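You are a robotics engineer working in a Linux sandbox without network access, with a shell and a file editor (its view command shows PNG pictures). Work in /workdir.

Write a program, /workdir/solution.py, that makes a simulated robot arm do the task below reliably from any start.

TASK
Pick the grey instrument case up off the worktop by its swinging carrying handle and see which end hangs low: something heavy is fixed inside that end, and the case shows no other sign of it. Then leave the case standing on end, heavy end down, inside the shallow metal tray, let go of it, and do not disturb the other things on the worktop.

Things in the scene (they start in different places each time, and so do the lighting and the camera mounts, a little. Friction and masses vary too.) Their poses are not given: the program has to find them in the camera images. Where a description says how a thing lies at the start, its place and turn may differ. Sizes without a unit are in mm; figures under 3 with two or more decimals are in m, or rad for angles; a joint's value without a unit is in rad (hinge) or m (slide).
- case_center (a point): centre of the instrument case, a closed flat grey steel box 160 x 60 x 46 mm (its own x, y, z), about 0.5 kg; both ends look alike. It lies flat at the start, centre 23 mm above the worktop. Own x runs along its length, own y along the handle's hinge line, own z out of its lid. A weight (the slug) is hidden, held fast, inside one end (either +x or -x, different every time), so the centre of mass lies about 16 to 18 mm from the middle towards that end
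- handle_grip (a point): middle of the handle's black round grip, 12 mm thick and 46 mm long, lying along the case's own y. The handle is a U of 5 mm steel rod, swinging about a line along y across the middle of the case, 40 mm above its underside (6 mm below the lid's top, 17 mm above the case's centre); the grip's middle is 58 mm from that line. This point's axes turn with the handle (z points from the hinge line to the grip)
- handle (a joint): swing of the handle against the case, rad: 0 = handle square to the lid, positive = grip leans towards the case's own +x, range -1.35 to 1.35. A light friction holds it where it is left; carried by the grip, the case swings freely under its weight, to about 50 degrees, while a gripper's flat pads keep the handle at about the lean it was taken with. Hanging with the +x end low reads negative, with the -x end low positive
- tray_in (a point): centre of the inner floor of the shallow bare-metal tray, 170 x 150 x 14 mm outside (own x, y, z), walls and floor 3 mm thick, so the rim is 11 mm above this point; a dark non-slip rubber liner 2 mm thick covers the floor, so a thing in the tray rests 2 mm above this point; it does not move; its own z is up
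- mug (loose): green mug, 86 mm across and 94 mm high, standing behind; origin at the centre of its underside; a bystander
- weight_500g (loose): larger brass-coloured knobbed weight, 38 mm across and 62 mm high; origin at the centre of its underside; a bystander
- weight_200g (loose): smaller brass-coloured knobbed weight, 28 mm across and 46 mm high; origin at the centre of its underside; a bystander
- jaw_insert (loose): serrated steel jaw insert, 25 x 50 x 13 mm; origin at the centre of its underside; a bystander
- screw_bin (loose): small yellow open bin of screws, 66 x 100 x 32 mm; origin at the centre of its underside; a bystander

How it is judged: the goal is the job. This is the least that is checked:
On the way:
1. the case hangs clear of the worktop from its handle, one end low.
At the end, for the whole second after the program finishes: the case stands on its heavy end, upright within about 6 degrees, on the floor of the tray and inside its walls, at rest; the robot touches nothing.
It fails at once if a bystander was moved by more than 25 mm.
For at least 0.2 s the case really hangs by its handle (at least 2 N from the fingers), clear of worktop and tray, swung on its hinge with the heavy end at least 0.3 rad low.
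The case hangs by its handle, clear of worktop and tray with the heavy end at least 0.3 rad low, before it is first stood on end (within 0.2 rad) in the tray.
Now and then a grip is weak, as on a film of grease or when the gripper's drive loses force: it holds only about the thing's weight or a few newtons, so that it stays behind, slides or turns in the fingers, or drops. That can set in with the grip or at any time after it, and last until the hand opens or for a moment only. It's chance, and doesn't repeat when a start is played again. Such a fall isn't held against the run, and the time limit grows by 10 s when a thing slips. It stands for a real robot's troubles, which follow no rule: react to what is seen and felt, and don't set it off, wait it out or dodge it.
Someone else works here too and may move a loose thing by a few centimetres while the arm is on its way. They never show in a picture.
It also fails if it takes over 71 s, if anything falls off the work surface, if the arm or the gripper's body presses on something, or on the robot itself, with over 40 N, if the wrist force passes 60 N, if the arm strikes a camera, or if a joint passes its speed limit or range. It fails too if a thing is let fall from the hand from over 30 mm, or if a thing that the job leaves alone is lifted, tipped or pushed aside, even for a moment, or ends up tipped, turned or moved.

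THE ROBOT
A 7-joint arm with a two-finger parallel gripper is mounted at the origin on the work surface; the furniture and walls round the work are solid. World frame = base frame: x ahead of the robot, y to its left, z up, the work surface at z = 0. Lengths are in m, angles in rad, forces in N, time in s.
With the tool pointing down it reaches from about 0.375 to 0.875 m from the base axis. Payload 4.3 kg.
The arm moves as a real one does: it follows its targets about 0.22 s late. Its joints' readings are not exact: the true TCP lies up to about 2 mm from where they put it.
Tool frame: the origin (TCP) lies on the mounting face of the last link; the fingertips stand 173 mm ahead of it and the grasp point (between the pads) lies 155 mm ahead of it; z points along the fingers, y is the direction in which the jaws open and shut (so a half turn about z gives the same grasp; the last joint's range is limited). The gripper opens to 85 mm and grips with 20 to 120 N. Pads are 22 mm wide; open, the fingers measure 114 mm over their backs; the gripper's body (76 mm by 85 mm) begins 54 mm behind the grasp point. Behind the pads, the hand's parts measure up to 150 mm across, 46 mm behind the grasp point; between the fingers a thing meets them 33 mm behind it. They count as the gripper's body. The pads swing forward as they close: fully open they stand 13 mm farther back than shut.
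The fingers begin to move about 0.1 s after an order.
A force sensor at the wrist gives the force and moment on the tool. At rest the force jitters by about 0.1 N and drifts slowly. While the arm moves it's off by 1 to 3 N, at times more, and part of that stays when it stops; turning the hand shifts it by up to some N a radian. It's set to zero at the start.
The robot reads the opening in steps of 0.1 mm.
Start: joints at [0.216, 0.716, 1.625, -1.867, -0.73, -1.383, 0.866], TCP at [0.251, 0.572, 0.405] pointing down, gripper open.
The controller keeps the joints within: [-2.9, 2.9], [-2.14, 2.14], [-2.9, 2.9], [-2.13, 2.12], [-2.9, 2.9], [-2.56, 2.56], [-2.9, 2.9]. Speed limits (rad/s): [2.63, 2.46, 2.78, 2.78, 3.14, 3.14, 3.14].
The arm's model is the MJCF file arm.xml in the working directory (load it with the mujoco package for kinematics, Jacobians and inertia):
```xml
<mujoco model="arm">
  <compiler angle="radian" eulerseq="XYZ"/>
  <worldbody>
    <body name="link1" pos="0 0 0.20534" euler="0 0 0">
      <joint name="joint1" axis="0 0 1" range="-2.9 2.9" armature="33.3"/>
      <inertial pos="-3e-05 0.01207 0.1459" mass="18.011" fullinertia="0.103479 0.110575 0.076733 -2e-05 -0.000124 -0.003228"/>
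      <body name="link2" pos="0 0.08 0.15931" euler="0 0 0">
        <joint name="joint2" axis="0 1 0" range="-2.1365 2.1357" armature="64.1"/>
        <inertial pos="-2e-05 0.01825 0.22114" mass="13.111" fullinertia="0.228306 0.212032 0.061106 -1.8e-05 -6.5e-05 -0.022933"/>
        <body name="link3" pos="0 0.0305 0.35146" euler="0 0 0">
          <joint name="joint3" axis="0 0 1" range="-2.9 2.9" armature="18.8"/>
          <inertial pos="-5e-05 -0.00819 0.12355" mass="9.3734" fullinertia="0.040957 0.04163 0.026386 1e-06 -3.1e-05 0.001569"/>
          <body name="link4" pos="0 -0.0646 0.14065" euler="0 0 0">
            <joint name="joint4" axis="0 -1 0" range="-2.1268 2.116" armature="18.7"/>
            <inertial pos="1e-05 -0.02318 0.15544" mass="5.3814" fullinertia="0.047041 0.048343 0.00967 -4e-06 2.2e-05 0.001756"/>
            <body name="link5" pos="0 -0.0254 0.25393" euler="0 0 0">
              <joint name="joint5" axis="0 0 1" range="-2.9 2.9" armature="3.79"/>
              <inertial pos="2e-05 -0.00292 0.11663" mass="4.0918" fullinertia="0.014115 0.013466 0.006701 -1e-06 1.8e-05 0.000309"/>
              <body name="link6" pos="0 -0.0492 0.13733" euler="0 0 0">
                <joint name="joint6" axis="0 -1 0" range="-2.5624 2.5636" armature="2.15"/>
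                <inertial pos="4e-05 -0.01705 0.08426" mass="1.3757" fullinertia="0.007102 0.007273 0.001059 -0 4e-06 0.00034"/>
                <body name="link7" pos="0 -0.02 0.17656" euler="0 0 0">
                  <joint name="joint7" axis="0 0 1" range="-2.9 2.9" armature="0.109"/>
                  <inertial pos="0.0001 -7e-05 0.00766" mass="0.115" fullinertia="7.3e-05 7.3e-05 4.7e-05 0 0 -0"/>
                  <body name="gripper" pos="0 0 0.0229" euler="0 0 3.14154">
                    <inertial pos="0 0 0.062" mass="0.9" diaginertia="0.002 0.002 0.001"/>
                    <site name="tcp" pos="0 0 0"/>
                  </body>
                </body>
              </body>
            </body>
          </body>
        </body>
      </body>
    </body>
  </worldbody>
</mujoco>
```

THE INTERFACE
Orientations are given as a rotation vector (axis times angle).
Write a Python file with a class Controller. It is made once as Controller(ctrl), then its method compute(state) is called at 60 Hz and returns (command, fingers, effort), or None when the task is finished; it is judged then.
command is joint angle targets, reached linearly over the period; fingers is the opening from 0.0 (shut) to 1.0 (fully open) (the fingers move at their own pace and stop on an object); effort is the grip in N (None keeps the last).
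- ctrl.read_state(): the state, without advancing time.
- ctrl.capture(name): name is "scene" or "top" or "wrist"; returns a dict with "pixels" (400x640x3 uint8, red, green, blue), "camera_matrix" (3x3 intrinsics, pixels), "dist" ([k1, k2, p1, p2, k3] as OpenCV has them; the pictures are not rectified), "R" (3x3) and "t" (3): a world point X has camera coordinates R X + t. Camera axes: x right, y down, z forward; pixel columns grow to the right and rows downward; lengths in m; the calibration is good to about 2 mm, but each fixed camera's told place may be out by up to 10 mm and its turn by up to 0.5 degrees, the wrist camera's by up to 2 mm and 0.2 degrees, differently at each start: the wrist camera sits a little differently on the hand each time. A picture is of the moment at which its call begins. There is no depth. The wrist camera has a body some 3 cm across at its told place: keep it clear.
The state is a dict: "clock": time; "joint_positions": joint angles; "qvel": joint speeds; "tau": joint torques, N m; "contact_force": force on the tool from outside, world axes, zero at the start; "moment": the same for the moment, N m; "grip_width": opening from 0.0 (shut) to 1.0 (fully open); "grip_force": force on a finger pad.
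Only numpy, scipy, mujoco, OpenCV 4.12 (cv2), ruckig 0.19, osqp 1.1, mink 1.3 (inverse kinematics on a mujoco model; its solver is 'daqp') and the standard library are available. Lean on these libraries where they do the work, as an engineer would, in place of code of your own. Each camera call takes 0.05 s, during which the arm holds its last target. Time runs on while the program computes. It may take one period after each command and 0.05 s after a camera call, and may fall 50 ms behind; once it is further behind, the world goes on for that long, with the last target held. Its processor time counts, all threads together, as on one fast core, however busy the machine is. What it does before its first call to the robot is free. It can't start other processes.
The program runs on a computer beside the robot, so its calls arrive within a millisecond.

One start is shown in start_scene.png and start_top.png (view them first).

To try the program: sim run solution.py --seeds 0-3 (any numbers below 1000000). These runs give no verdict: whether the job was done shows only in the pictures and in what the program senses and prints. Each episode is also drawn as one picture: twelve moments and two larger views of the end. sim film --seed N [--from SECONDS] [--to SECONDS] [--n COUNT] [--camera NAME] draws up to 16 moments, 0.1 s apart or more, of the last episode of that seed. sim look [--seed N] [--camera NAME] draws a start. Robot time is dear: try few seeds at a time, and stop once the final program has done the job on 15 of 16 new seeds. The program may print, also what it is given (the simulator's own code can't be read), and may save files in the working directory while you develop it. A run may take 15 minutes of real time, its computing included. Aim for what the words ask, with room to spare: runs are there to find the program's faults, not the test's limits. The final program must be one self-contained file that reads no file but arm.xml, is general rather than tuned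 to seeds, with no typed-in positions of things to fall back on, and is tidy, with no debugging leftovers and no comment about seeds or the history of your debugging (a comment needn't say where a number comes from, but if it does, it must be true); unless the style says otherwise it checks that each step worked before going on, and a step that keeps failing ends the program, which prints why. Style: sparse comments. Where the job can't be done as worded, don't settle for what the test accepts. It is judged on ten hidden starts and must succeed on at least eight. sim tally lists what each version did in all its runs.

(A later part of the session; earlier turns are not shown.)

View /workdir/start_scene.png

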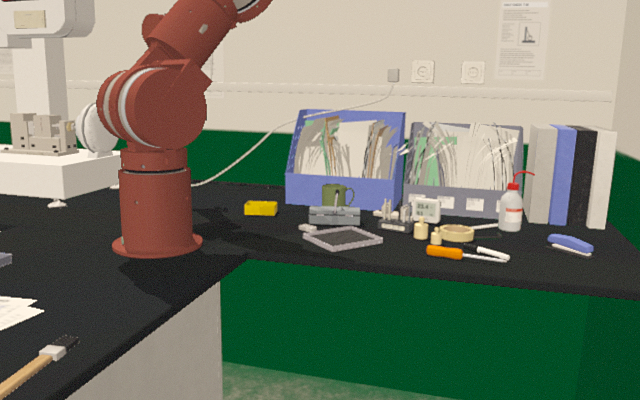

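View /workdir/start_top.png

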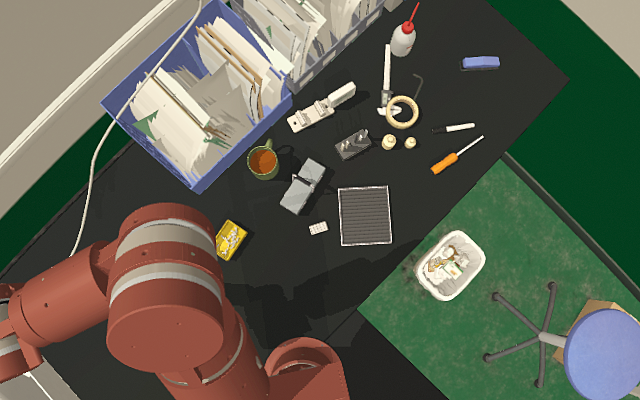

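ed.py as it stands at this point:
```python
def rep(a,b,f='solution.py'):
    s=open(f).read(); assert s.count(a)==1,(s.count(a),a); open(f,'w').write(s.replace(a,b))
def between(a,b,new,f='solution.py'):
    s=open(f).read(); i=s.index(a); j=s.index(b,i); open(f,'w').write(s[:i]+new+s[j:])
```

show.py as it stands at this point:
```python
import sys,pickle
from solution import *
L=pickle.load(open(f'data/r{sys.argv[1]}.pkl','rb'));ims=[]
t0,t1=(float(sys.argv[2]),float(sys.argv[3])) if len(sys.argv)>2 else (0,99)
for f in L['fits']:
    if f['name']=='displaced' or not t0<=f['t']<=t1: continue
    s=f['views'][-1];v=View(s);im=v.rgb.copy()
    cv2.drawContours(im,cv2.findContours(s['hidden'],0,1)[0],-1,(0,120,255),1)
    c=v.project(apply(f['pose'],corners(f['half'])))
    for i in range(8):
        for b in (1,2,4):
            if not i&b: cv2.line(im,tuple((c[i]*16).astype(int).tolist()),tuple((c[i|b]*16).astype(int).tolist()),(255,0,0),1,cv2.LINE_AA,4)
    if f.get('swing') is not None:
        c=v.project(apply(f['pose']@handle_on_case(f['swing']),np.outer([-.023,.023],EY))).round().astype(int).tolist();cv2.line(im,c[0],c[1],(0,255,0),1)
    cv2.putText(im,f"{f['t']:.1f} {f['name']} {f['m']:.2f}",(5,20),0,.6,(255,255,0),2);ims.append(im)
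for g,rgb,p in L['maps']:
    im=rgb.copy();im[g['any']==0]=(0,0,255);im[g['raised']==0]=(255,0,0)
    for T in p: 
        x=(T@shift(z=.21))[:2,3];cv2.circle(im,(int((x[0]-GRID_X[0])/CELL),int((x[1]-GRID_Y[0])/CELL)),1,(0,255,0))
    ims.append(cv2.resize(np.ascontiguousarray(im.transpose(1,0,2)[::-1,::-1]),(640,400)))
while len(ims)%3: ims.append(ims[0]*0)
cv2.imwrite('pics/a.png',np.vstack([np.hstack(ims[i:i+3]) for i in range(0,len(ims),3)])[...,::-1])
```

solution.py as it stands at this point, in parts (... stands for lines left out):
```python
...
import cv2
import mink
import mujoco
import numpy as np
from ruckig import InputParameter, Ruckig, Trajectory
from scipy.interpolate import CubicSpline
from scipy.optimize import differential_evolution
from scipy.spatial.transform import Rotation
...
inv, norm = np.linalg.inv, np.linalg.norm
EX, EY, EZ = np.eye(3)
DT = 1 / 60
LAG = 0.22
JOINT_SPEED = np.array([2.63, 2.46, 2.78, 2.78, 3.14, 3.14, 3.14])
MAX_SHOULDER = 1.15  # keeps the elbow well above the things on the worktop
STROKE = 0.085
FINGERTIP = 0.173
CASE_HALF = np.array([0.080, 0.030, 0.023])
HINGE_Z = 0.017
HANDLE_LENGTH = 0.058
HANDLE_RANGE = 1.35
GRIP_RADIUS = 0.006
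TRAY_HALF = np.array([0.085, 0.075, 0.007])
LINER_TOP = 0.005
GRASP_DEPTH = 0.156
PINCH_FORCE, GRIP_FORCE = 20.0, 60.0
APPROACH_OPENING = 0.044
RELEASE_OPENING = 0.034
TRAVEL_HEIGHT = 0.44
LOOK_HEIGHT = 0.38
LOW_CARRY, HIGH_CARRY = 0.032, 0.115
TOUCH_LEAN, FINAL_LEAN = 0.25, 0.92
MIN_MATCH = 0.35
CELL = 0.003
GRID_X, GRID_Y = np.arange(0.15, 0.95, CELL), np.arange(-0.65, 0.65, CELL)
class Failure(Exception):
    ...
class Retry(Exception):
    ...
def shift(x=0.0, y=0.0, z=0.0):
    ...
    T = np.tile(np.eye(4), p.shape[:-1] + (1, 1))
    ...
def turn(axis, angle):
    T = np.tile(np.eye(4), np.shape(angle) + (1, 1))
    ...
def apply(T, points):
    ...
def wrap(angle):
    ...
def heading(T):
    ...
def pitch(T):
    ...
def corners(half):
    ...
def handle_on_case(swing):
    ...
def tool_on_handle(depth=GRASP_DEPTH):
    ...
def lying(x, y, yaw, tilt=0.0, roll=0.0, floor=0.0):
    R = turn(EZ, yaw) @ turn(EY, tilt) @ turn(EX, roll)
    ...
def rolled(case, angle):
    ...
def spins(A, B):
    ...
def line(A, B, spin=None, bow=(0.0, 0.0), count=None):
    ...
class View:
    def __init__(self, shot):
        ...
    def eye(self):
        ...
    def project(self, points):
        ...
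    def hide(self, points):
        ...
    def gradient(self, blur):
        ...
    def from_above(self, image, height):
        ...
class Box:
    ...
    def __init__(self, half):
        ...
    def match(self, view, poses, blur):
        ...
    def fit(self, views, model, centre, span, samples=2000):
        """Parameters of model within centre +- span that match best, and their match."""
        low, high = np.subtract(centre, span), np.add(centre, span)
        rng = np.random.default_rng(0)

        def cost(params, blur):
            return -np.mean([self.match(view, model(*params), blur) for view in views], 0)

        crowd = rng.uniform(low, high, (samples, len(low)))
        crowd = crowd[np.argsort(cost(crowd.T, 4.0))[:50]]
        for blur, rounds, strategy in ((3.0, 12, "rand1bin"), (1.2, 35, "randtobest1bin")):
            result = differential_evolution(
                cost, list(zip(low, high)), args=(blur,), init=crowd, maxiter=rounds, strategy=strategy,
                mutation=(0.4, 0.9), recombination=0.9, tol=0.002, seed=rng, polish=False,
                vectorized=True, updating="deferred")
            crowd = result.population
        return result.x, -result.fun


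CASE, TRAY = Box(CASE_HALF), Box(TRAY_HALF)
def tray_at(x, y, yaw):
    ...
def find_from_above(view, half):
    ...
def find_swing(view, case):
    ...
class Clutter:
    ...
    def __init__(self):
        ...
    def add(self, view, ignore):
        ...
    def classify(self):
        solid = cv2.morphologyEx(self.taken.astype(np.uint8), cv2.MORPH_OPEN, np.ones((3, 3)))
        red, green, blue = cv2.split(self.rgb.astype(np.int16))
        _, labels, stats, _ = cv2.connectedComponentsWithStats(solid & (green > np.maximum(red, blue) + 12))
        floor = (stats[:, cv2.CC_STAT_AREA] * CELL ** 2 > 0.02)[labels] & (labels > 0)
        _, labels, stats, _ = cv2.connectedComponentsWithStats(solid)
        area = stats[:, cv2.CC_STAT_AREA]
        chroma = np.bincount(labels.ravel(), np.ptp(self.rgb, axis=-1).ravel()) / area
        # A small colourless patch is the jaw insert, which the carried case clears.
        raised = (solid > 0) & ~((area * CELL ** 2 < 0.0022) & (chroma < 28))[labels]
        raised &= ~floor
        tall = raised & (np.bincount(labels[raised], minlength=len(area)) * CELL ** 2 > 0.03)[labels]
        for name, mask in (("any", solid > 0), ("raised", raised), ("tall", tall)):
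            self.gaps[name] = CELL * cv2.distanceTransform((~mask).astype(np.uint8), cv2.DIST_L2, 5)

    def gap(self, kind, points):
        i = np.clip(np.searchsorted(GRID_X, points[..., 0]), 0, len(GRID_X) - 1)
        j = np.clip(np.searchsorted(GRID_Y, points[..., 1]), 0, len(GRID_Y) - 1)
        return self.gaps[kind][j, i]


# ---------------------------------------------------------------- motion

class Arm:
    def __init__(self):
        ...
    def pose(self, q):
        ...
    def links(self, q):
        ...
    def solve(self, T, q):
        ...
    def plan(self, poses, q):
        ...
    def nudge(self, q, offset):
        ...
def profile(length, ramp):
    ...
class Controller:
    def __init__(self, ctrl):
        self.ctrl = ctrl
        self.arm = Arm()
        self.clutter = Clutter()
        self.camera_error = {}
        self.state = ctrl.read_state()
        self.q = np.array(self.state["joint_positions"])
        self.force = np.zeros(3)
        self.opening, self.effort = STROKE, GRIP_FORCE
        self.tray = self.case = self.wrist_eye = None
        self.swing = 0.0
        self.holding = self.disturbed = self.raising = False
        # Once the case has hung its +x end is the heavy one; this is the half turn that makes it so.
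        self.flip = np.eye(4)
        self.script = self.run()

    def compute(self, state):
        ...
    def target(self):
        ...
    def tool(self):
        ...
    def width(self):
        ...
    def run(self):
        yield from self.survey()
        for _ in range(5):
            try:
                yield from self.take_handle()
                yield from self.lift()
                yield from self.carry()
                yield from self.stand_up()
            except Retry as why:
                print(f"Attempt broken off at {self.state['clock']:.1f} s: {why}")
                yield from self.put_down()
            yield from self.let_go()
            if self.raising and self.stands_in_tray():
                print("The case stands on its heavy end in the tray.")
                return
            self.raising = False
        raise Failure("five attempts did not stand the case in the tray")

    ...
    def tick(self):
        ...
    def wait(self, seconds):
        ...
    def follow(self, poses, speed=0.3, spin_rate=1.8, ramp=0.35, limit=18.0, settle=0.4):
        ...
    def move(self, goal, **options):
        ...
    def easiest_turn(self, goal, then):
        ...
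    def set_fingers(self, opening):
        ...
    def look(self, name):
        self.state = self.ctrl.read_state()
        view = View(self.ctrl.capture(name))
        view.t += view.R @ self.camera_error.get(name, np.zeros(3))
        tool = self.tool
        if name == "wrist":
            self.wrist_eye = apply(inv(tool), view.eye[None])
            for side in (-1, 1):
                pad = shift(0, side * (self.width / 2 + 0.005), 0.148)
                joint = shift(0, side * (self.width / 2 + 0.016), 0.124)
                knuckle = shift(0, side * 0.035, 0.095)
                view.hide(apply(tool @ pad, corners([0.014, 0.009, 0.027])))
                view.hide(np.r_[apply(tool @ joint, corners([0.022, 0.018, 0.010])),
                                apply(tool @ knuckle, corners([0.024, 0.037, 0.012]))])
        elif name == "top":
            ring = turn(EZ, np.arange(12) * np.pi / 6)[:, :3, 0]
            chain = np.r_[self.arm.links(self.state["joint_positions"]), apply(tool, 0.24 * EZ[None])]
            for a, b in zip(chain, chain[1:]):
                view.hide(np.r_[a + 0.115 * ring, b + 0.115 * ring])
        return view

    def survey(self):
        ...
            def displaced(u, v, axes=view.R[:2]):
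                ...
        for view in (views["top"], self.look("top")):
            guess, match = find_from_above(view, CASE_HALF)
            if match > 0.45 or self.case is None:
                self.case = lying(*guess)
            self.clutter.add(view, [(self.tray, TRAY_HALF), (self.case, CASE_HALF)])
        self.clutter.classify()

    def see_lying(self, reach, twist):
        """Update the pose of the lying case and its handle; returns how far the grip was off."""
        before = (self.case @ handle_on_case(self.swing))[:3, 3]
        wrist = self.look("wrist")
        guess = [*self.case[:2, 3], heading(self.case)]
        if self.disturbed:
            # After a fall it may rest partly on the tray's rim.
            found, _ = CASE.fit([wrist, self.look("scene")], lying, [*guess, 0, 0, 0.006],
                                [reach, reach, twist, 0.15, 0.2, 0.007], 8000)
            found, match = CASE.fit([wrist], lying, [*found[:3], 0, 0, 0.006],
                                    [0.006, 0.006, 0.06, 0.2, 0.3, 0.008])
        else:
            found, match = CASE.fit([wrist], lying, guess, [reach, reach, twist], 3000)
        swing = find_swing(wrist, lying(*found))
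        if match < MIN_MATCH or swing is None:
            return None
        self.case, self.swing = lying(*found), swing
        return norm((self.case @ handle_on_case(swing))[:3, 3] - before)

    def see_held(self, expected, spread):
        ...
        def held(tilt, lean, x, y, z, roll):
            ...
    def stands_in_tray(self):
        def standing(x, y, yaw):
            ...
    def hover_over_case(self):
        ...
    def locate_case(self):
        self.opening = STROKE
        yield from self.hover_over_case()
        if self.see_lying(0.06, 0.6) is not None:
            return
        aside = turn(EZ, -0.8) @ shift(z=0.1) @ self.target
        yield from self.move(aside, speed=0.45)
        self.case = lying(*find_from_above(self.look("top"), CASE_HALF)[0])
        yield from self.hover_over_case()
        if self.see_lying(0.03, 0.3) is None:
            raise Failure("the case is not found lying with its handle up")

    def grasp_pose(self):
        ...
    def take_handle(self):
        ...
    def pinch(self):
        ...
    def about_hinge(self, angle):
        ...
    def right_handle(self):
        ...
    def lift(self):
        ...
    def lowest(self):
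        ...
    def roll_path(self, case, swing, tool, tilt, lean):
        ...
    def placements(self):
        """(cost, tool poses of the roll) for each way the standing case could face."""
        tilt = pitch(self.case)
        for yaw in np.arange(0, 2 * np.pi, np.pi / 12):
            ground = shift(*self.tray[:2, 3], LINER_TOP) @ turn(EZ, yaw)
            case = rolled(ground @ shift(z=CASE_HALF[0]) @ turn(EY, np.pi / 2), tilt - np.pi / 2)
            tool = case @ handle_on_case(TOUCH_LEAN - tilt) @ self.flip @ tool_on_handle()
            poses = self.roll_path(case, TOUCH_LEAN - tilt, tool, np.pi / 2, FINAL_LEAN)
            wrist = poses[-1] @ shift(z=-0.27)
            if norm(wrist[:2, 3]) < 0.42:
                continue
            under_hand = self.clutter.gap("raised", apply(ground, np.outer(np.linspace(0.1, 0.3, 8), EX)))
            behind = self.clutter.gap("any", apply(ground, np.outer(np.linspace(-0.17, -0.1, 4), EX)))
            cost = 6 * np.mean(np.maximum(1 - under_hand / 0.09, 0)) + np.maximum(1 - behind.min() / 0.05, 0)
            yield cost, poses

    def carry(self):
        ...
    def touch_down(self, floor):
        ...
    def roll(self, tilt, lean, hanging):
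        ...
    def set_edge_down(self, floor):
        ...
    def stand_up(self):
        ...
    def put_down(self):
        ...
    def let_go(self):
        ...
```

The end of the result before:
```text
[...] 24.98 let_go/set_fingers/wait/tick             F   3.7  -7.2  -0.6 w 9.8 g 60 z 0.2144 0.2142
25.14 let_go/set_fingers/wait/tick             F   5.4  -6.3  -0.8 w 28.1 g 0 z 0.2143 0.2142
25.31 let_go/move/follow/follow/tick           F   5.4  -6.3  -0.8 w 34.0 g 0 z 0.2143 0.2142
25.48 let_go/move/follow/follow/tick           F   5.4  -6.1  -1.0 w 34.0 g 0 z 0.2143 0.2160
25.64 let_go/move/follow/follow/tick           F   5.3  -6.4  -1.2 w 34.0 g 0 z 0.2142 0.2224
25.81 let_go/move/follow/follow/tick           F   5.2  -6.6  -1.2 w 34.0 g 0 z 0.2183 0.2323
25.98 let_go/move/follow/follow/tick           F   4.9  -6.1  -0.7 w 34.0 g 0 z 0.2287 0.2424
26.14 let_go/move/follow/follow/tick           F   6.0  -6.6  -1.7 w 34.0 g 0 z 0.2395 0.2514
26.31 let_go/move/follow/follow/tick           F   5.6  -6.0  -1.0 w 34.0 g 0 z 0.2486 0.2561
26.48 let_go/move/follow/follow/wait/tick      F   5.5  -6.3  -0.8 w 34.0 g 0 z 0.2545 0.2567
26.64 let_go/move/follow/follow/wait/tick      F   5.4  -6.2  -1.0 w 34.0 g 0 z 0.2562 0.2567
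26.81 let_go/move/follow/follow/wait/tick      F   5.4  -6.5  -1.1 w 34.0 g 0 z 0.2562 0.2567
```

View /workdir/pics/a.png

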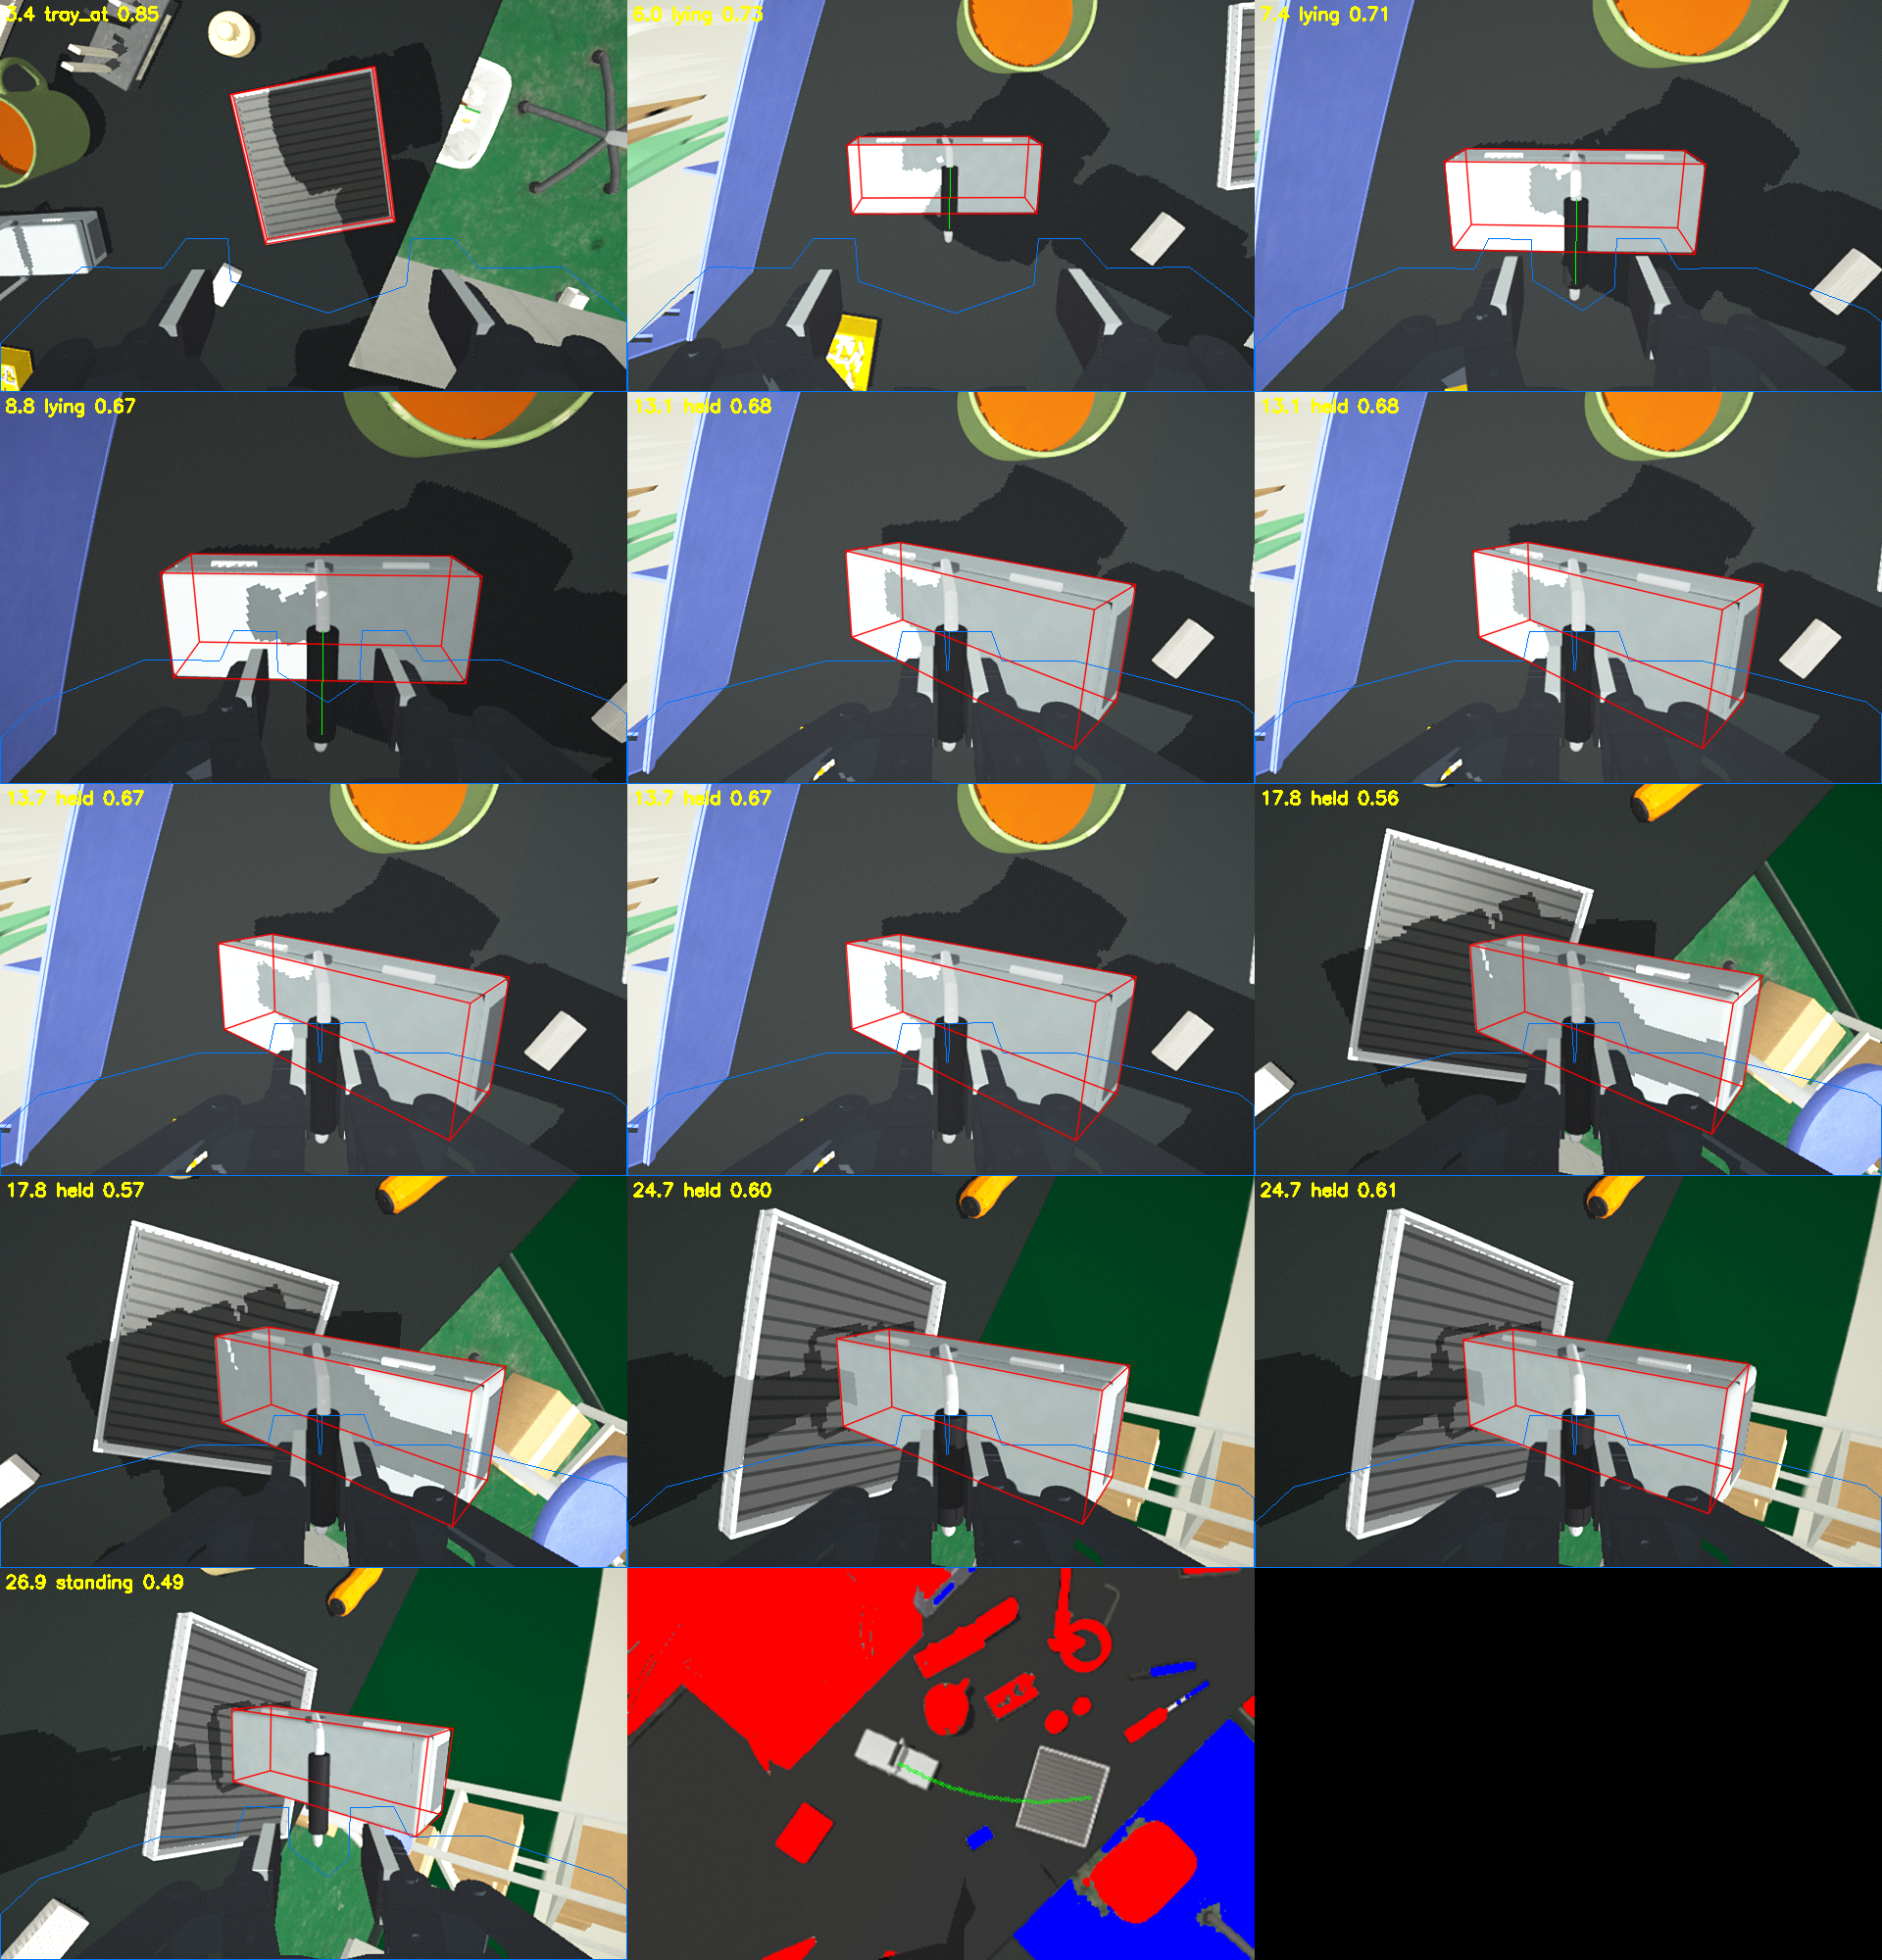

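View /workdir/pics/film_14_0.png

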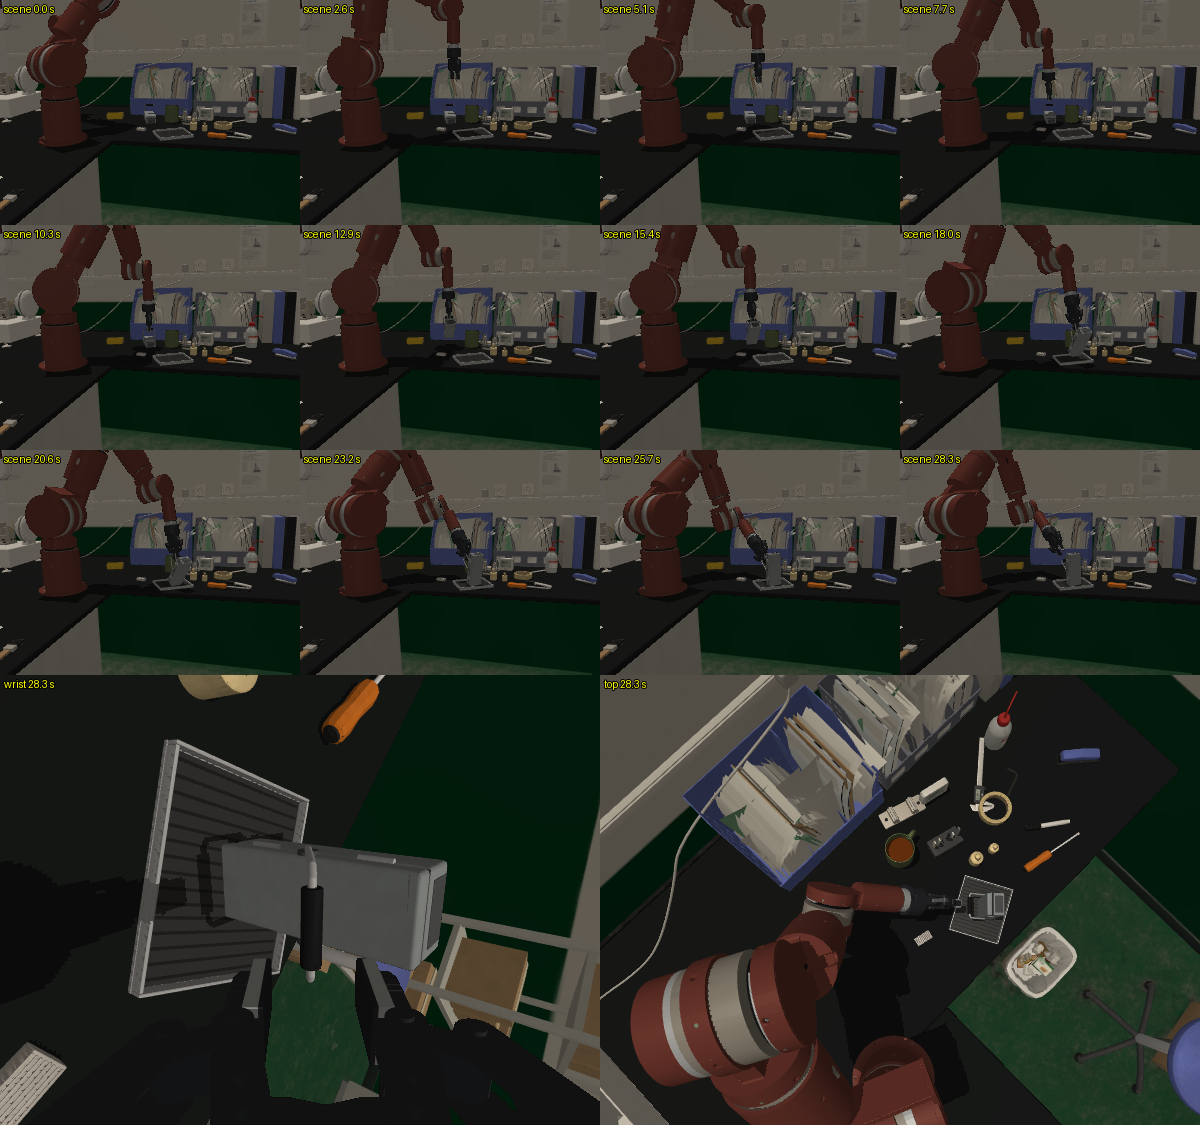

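```bash
cd /workdir; python - <<'E'
from ed import *
between('        _, labels, stats, _ = cv2.connectedComponentsWithStats(solid &','        _, labels, stats, _ = cv2.connectedComponentsWithStats(solid)','''        # A large green patch, with whatever stands on it, is the floor beyond the worktop's edge.
        floor = np.zeros_like(solid)
        greenery = solid & (green > np.maximum(red, blue) + 12)
        for patch in cv2.findContours(greenery, cv2.RETR_EXTERNAL, cv2.CHAIN_APPROX_SIMPLE)[0]:
            if cv2.contourArea(patch) * CELL ** 2 > 0.02:
                cv2.fillConvexPoly(floor, cv2.convexHull(patch), 1)
        floor = cv2.dilate(floor, np.ones((5, 5))) > 0
        solid[floor] = 0
''')
rep("        raised &= ~floor\n","")
rep("tall = raised & (np.bincount(labels[raised], minlength=len(area)) * CELL ** 2 > 0.03)[labels]","tall = raised & (area * CELL ** 2 > 0.03)[labels]")
rep('(("any", solid > 0), ("raised", raised), ("tall", tall))','(("any", (solid > 0) | floor), ("raised", raised), ("tall", tall), ("edge", floor))')
rep('''        return self.gaps[kind][j, i]
''','''        return self.gaps[kind][j, i]

    def nearness(self, kind, points, margin):
        return np.maximum(1 - self.gap(kind, points) / margin, 0)
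''')
between('            under_hand =','            yield cost, poses','''            hand, arm, behind = (apply(ground, np.outer(np.linspace(*stretch, 6), EX))
                                 for stretch in ((0.1, 0.22), (0.2, 0.42), (-0.18, -0.1)))
            near = self.clutter.nearness
            cost = (3 * near("raised", hand, 0.07).mean() + 8 * near("tall", arm, 0.15).max()
                    + 2 * near("any", behind, 0.05).max() + 5 * near("edge", behind, 0.1).max())
''')
rep('''could face."""
        tilt = pitch(self.case)''','''could face."""
        tilt = pitch(self.case) + 0.7 * TOUCH_LEAN  # hinge friction takes the case along with the handle''')
rep("corners([0.014, 0.009, 0.027])","corners([0.012, 0.008, 0.026])")
rep("corners([0.022, 0.018, 0.010])","corners([0.018, 0.018, 0.010])")
rep("corners([0.024, 0.037, 0.012])","corners([0.022, 0.037, 0.012])")
between('    def see_lying','        swing = find_swing','''    def see_lying(self, reach, twist, askew=False):
        """Update the pose of the lying case and its handle; returns how far the grip was off."""
        before = (self.case @ handle_on_case(self.swing))[:3, 3]
        wrist = self.look("wrist")
        guess = [*self.case[:2, 3], heading(self.case)]
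        rest = inv(shift(*guess[:2]) @ turn(EZ, guess[2])) @ self.case

        def slid(x, y, yaw):
            return shift(x, y) @ turn(EZ, yaw) @ rest

        if askew:
            # After a fall it may rest partly on the tray's rim.
            found, _ = CASE.fit([wrist, self.look("scene")], lying, [*guess, 0, 0, 0.006],
                                [reach, reach, twist, 0.15, 0.2, 0.007], 6000)
            found, match = CASE.fit([wrist], lying, found, [0.006, 0.006, 0.06, 0.1, 0.15, 0.005])
            case = lying(*found)
        else:
            found, match = CASE.fit([wrist], slid, guess, [reach, reach, twist], 3000)
            case = slid(*found)
''')
rep("find_swing(wrist, lying(*found))","find_swing(wrist, case)")
rep("self.case, self.swing = lying(*found), swing","self.case, self.swing = case, swing")
rep("self.see_lying(0.06, 0.6)","self.see_lying(0.06, 0.6, self.disturbed)")
rep("self.see_lying(0.03, 0.3)","self.see_lying(0.03, 0.3, self.disturbed)")
rep('''        crowd = crowd[np.argsort(cost(crowd.T, 4.0))[:50]]''','''        crowd[0] = centre
        costs = np.concatenate([cost(part.T, 4.0) for part in np.array_split(crowd, samples // 100)])
        crowd = crowd[np.argsort(costs)[:50]]''')
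rep('''            self.raising = False
''','''            if self.raising:
                self.case = rolled(self.case, -pitch(self.case))
            self.raising = False
''')
rep("x=(T@shift(z=.21))","x=(T@shift(z=.21))",'show.py')
E
cat solution.py dev_tail.py > dev.py; time sim run dev.py --seeds 1-5
```

```text
seed 1: ran (27.5 s, 1.6 s of it while the program computed)
  peaks (forces smoothed over 0.04 s; joint_speed as a share of its limit): {'wrist_N': 14.36, 'joint_speed': 0.59}
  printed:
      3.4 tray_at [0.532, -0.259, 0.268] m=0.81 cpu=0.06
      3.4 displaced [-0.009, 0.006] m=0.80 cpu=0.10
      3.4 displaced [0.006, -0.003] m=0.72 cpu=0.10
      5.7 slid [0.482, -0.016, -2.706] m=0.69 cpu=0.12
          swing -0.03
      7.0 slid [0.482, -0.016, -2.705] m=0.65 cpu=0.12
          swing -0.03
      8.3 slid [0.482, -0.016, -2.705] m=0.60 cpu=0.17
          swing -0.02
     12.5 held [-0.76, 0.03, 0.002, 0.001, -0.002, -0.014] m=0.64 cpu=0.11
     12.5 held [-0.758, -0.046, -0.003, 0.001, -0.002, -0.014] m=0.64 cpu=0.21
     12.8 held [-0.756, -0.01, -0.001, 0.001, -0.002, -0.013] m=0.64 cpu=0.11
     12.8 held [-0.759, -0.001, 0.0, 0.001, -0.002, -0.014] m=0.64 cpu=0.20
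     17.0 held [0.985, 0.022, 0.002, -0.001, -0.002, 0.016] m=0.50 cpu=0.13
     17.0 held [0.958, -0.011, 0.001, 0.001, -0.01, 0.015] m=0.48 cpu=0.20
     23.9 held [1.523, -0.008, 0.003, -0.0, -0.004, 0.006] m=0.54 cpu=0.21
     23.9 held [1.471, -0.012, -0.0, 0.002, -0.006, -0.012] m=0.54 cpu=0.22
     26.1 standing [0.531, -0.26, -1.853] m=0.47 cpu=0.11
    The case stands on its heavy end in the tray.
    log 531258 [-1.25  1.01  0.65 -1.13  0.26 -1.59  2.61]
seed 2: ran (27.92 s, 1.5 s of it while the program computed)
  peaks (forces smoothed over 0.04 s; joint_speed as a share of its limit): {'wrist_N': 13.42, 'joint_speed': 0.59}
  printed:
      3.4 tray_at [0.461, -0.231, 2.892] m=0.86 cpu=0.07
      3.4 displaced [-0.0, -0.011] m=0.79 cpu=0.10
      3.4 displaced [-0.003, -0.006] m=0.72 cpu=0.11
      6.0 slid [0.441, 0.095, -1.381] m=0.71 cpu=0.11
          swing 0.17
      7.4 slid [0.441, 0.096, -1.384] m=0.69 cpu=0.12
          swing 0.16
      8.7 slid [0.441, 0.095, -1.383] m=0.64 cpu=0.13
          swing 0.16
     13.2 held [0.754, -0.057, -0.002, 0.001, -0.001, -0.017] m=0.65 cpu=0.12
     13.2 held [0.756, 0.032, 0.003, 0.001, -0.001, -0.02] m=0.65 cpu=0.20
     13.4 held [0.749, 0.001, 0.001, 0.001, -0.002, -0.019] m=0.65 cpu=0.14
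     13.4 held [0.751, 0.007, 0.001, 0.001, -0.002, -0.018] m=0.65 cpu=0.20
     17.4 held [0.971, -0.067, -0.002, 0.001, -0.002, -0.012] m=0.53 cpu=0.15
     17.4 held [0.972, 0.015, 0.003, 0.001, -0.002, -0.013] m=0.53 cpu=0.20
     24.4 held [1.544, -0.041, -0.001, 0.001, -0.001, -0.02] m=0.56 cpu=0.13
     24.4 held [1.549, -0.061, -0.002, 0.002, -0.001, -0.025] m=0.56 cpu=0.18
     26.6 standing [0.459, -0.228, -1.822] m=0.50 cpu=0.10
    The case stands on its heavy end in the tray.
    log 460230 [-1.47  0.92  0.83 -1.45  0.17 -1.45 -0.51]
seed 3: ran (27.18 s, 1.52 s of it while the program computed)
  peaks (forces smoothed over 0.04 s; joint_speed as a share of its limit): {'wrist_N': 13.67, 'joint_speed': 0.6}
  printed:
      3.4 tray_at [0.405, -0.163, 0.045] m=0.83 cpu=0.07
      3.4 displaced [0.011, -0.002] m=0.81 cpu=0.10
      3.4 displaced [-0.001, 0.004] m=0.67 cpu=0.09
      5.9 slid [0.522, 0.128, -2.239] m=0.68 cpu=0.12
          swing 0.17
      7.3 slid [0.522, 0.128, -2.232] m=0.68 cpu=0.12
          swing 0.17
      8.7 slid [0.522, 0.128, -2.235] m=0.63 cpu=0.12
          swing 0.17
     13.1 held [-0.787, 0.029, 0.001, 0.001, -0.001, -0.014] m=0.65 cpu=0.12
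     13.1 held [-0.787, -0.01, -0.001, 0.001, -0.001, -0.014] m=0.65 cpu=0.21
     13.3 held [-0.786, -0.014, -0.001, 0.001, -0.001, -0.014] m=0.66 cpu=0.11
     13.3 held [-0.791, 0.035, 0.002, 0.001, -0.001, -0.014] m=0.66 cpu=0.19
     17.2 held [1.017, 0.01, 0.002, -0.001, -0.0, 0.014] m=0.59 cpu=0.13
     17.2 held [1.017, -0.059, -0.002, -0.001, -0.0, 0.015] m=0.59 cpu=0.20
     23.6 held [1.549, -0.01, 0.001, -0.001, -0.002, 0.02] m=0.50 cpu=0.12
     23.6 held [1.552, 0.003, 0.001, -0.002, -0.001, 0.023] m=0.50 cpu=0.20
     25.7 standing [0.405, -0.159, -1.319] m=0.49 cpu=0.09
    The case stands on its heavy end in the tray.
    log 404162 [-1.17  0.96  0.75 -1.32  0.05 -1.71  2.4 ]
seed 4: ran (26.89 s, 1.43 s of it while the program computed)
  peaks (forces smoothed over 0.04 s; joint_speed as a share of its limit): {'wrist_N': 14.64, 'joint_speed': 0.59}
  printed:
      3.2 tray_at [0.508, -0.19, 2.891] m=0.84 cpu=0.07
      3.2 displaced [-0.001, 0.008] m=0.81 cpu=0.10
      3.2 displaced [-0.011, -0.001] m=0.62 cpu=0.10
      5.5 slid [0.459, 0.005, -0.514] m=0.63 cpu=0.12
          swing 0.26
      6.9 slid [0.459, 0.005, -0.513] m=0.62 cpu=0.12
          swing 0.27
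      8.3 slid [0.459, 0.005, -0.515] m=0.56 cpu=0.14
          swing 0.26
     12.9 held [0.762, -0.027, -0.001, -0.0, -0.003, -0.006] m=0.66 cpu=0.11
     12.9 held [0.858, -0.179, -0.002, 0.003, -0.007, -0.045] m=0.63 cpu=0.20
     13.2 held [0.759, -0.037, -0.002, -0.0, -0.004, -0.007] m=0.66 cpu=0.12
     13.2 held [0.76, -0.014, -0.0, -0.0, -0.003, -0.005] m=0.66 cpu=0.20
     16.4 held [0.985, -0.004, 0.001, -0.0, -0.003, -0.009] m=0.61 cpu=0.11
     16.4 held [0.988, -0.032, -0.0, -0.0, -0.003, -0.011] m=0.61 cpu=0.19
     23.4 held [1.499, -0.068, -0.0, 0.001, -0.002, -0.017] m=0.51 cpu=0.12
     23.4 held [1.499, -0.075, -0.001, 0.001, -0.002, -0.015] m=0.51 cpu=0.19
     25.5 standing [0.506, -0.195, -1.553] m=0.48 cpu=0.10
    The case stands on its heavy end in the tray.
    log 507189 [-1.22  1.02  0.84 -1.2   0.09 -1.65 -0.51]
seed 5: ran (28.95 s, 1.38 s of it while the program computed)
  peaks (forces smoothed over 0.04 s; joint_speed as a share of its limit): {'wrist_N': 13.78, 'joint_speed': 0.59}
  printed:
      3.3 tray_at [0.53, -0.217, 3.009] m=0.83 cpu=0.07
      3.3 displaced [0.001, 0.002] m=0.80 cpu=0.05
      3.3 displaced [-0.008, 0.003] m=0.56 cpu=0.05
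      5.9 slid [0.555, 0.159, 2.655] m=0.66 cpu=0.12
          swing -0.32
      7.4 slid [0.556, 0.159, 2.65] m=0.68 cpu=0.12
          swing -0.31
      8.8 slid [0.556, 0.16, 2.657] m=0.63 cpu=0.12
          swing -0.31
     13.4 held [0.755, -0.043, -0.002, 0.0, -0.002, -0.014] m=0.65 cpu=0.10
     13.4 held [0.785, -0.096, -0.0, 0.001, -0.01, -0.029] m=0.63 cpu=0.20
     13.6 held [0.754, -0.04, -0.002, 0.0, -0.002, -0.012] m=0.65 cpu=0.12
     13.6 held [0.754, -0.001, 0.0, -0.0, -0.002, -0.011] m=0.65 cpu=0.22
     18.3 held [0.967, -0.041, -0.001, -0.0, -0.002, -0.011] m=0.39 cpu=0.13
     18.3 held [0.944, -0.083, -0.002, -0.002, -0.012, -0.009] m=0.39 cpu=0.20
     25.4 held [1.521, -0.053, 0.0, 0.001, -0.001, -0.018] m=0.50 cpu=0.12
     25.4 held [1.527, -0.064, -0.0, 0.001, -0.0, -0.021] m=0.51 cpu=0.20
     27.6 standing [0.528, -0.22, -1.836] m=0.40 cpu=0.10
    The case stands on its heavy end in the tray.
    log 530217 [-1.35  0.95  0.81 -1.34  0.19 -1.46 -0.45]
seed 1 drawn, picture: /workdir/pics/film_19_1.png
seed 2 drawn, picture: /workdir/pics/film_19_2.png
seed 3 drawn, picture: /workdir/pics/film_19_3.png
seed 4 drawn, picture: /workdir/pics/film_19_4.png
seed 5 drawn, picture: /workdir/pics/film_19_5.png
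5 run

real	1m33.465s
user	0m0.029s
sys	0m0.011s
```

```bash
cd /workdir; python show.py 530217 17 30; cat > ends.py <<'E'
import sys,cv2,numpy as np,glob,os
ims=[]
for s in sys.argv[1:]:
    f=max(glob.glob(f'pics/film_*_{s}.png'),key=os.path.getmtime);im=cv2.imread(f)
    x=np.hstack([cv2.resize(im[520:620,1020:1153],(320,240),interpolation=cv2.INTER_CUBIC),cv2.resize(im[675:],(640,240),interpolation=cv2.INTER_AREA)])
    x=cv2.convertScaleAbs(x,alpha=1.7);cv2.putText(x,s,(5,20),0,.7,(0,255,255),2);ims.append(x)
if len(ims)%2: ims.append(ims[0]*0)
cv2.imwrite('pics/b.png',np.vstack([np.hstack(ims[i:i+2]) for i in range(0,len(ims),2)]))
E
python ends.py 1 2 3 4 5
```

View /workdir/pics/a.png

View /workdir/pics/b.png

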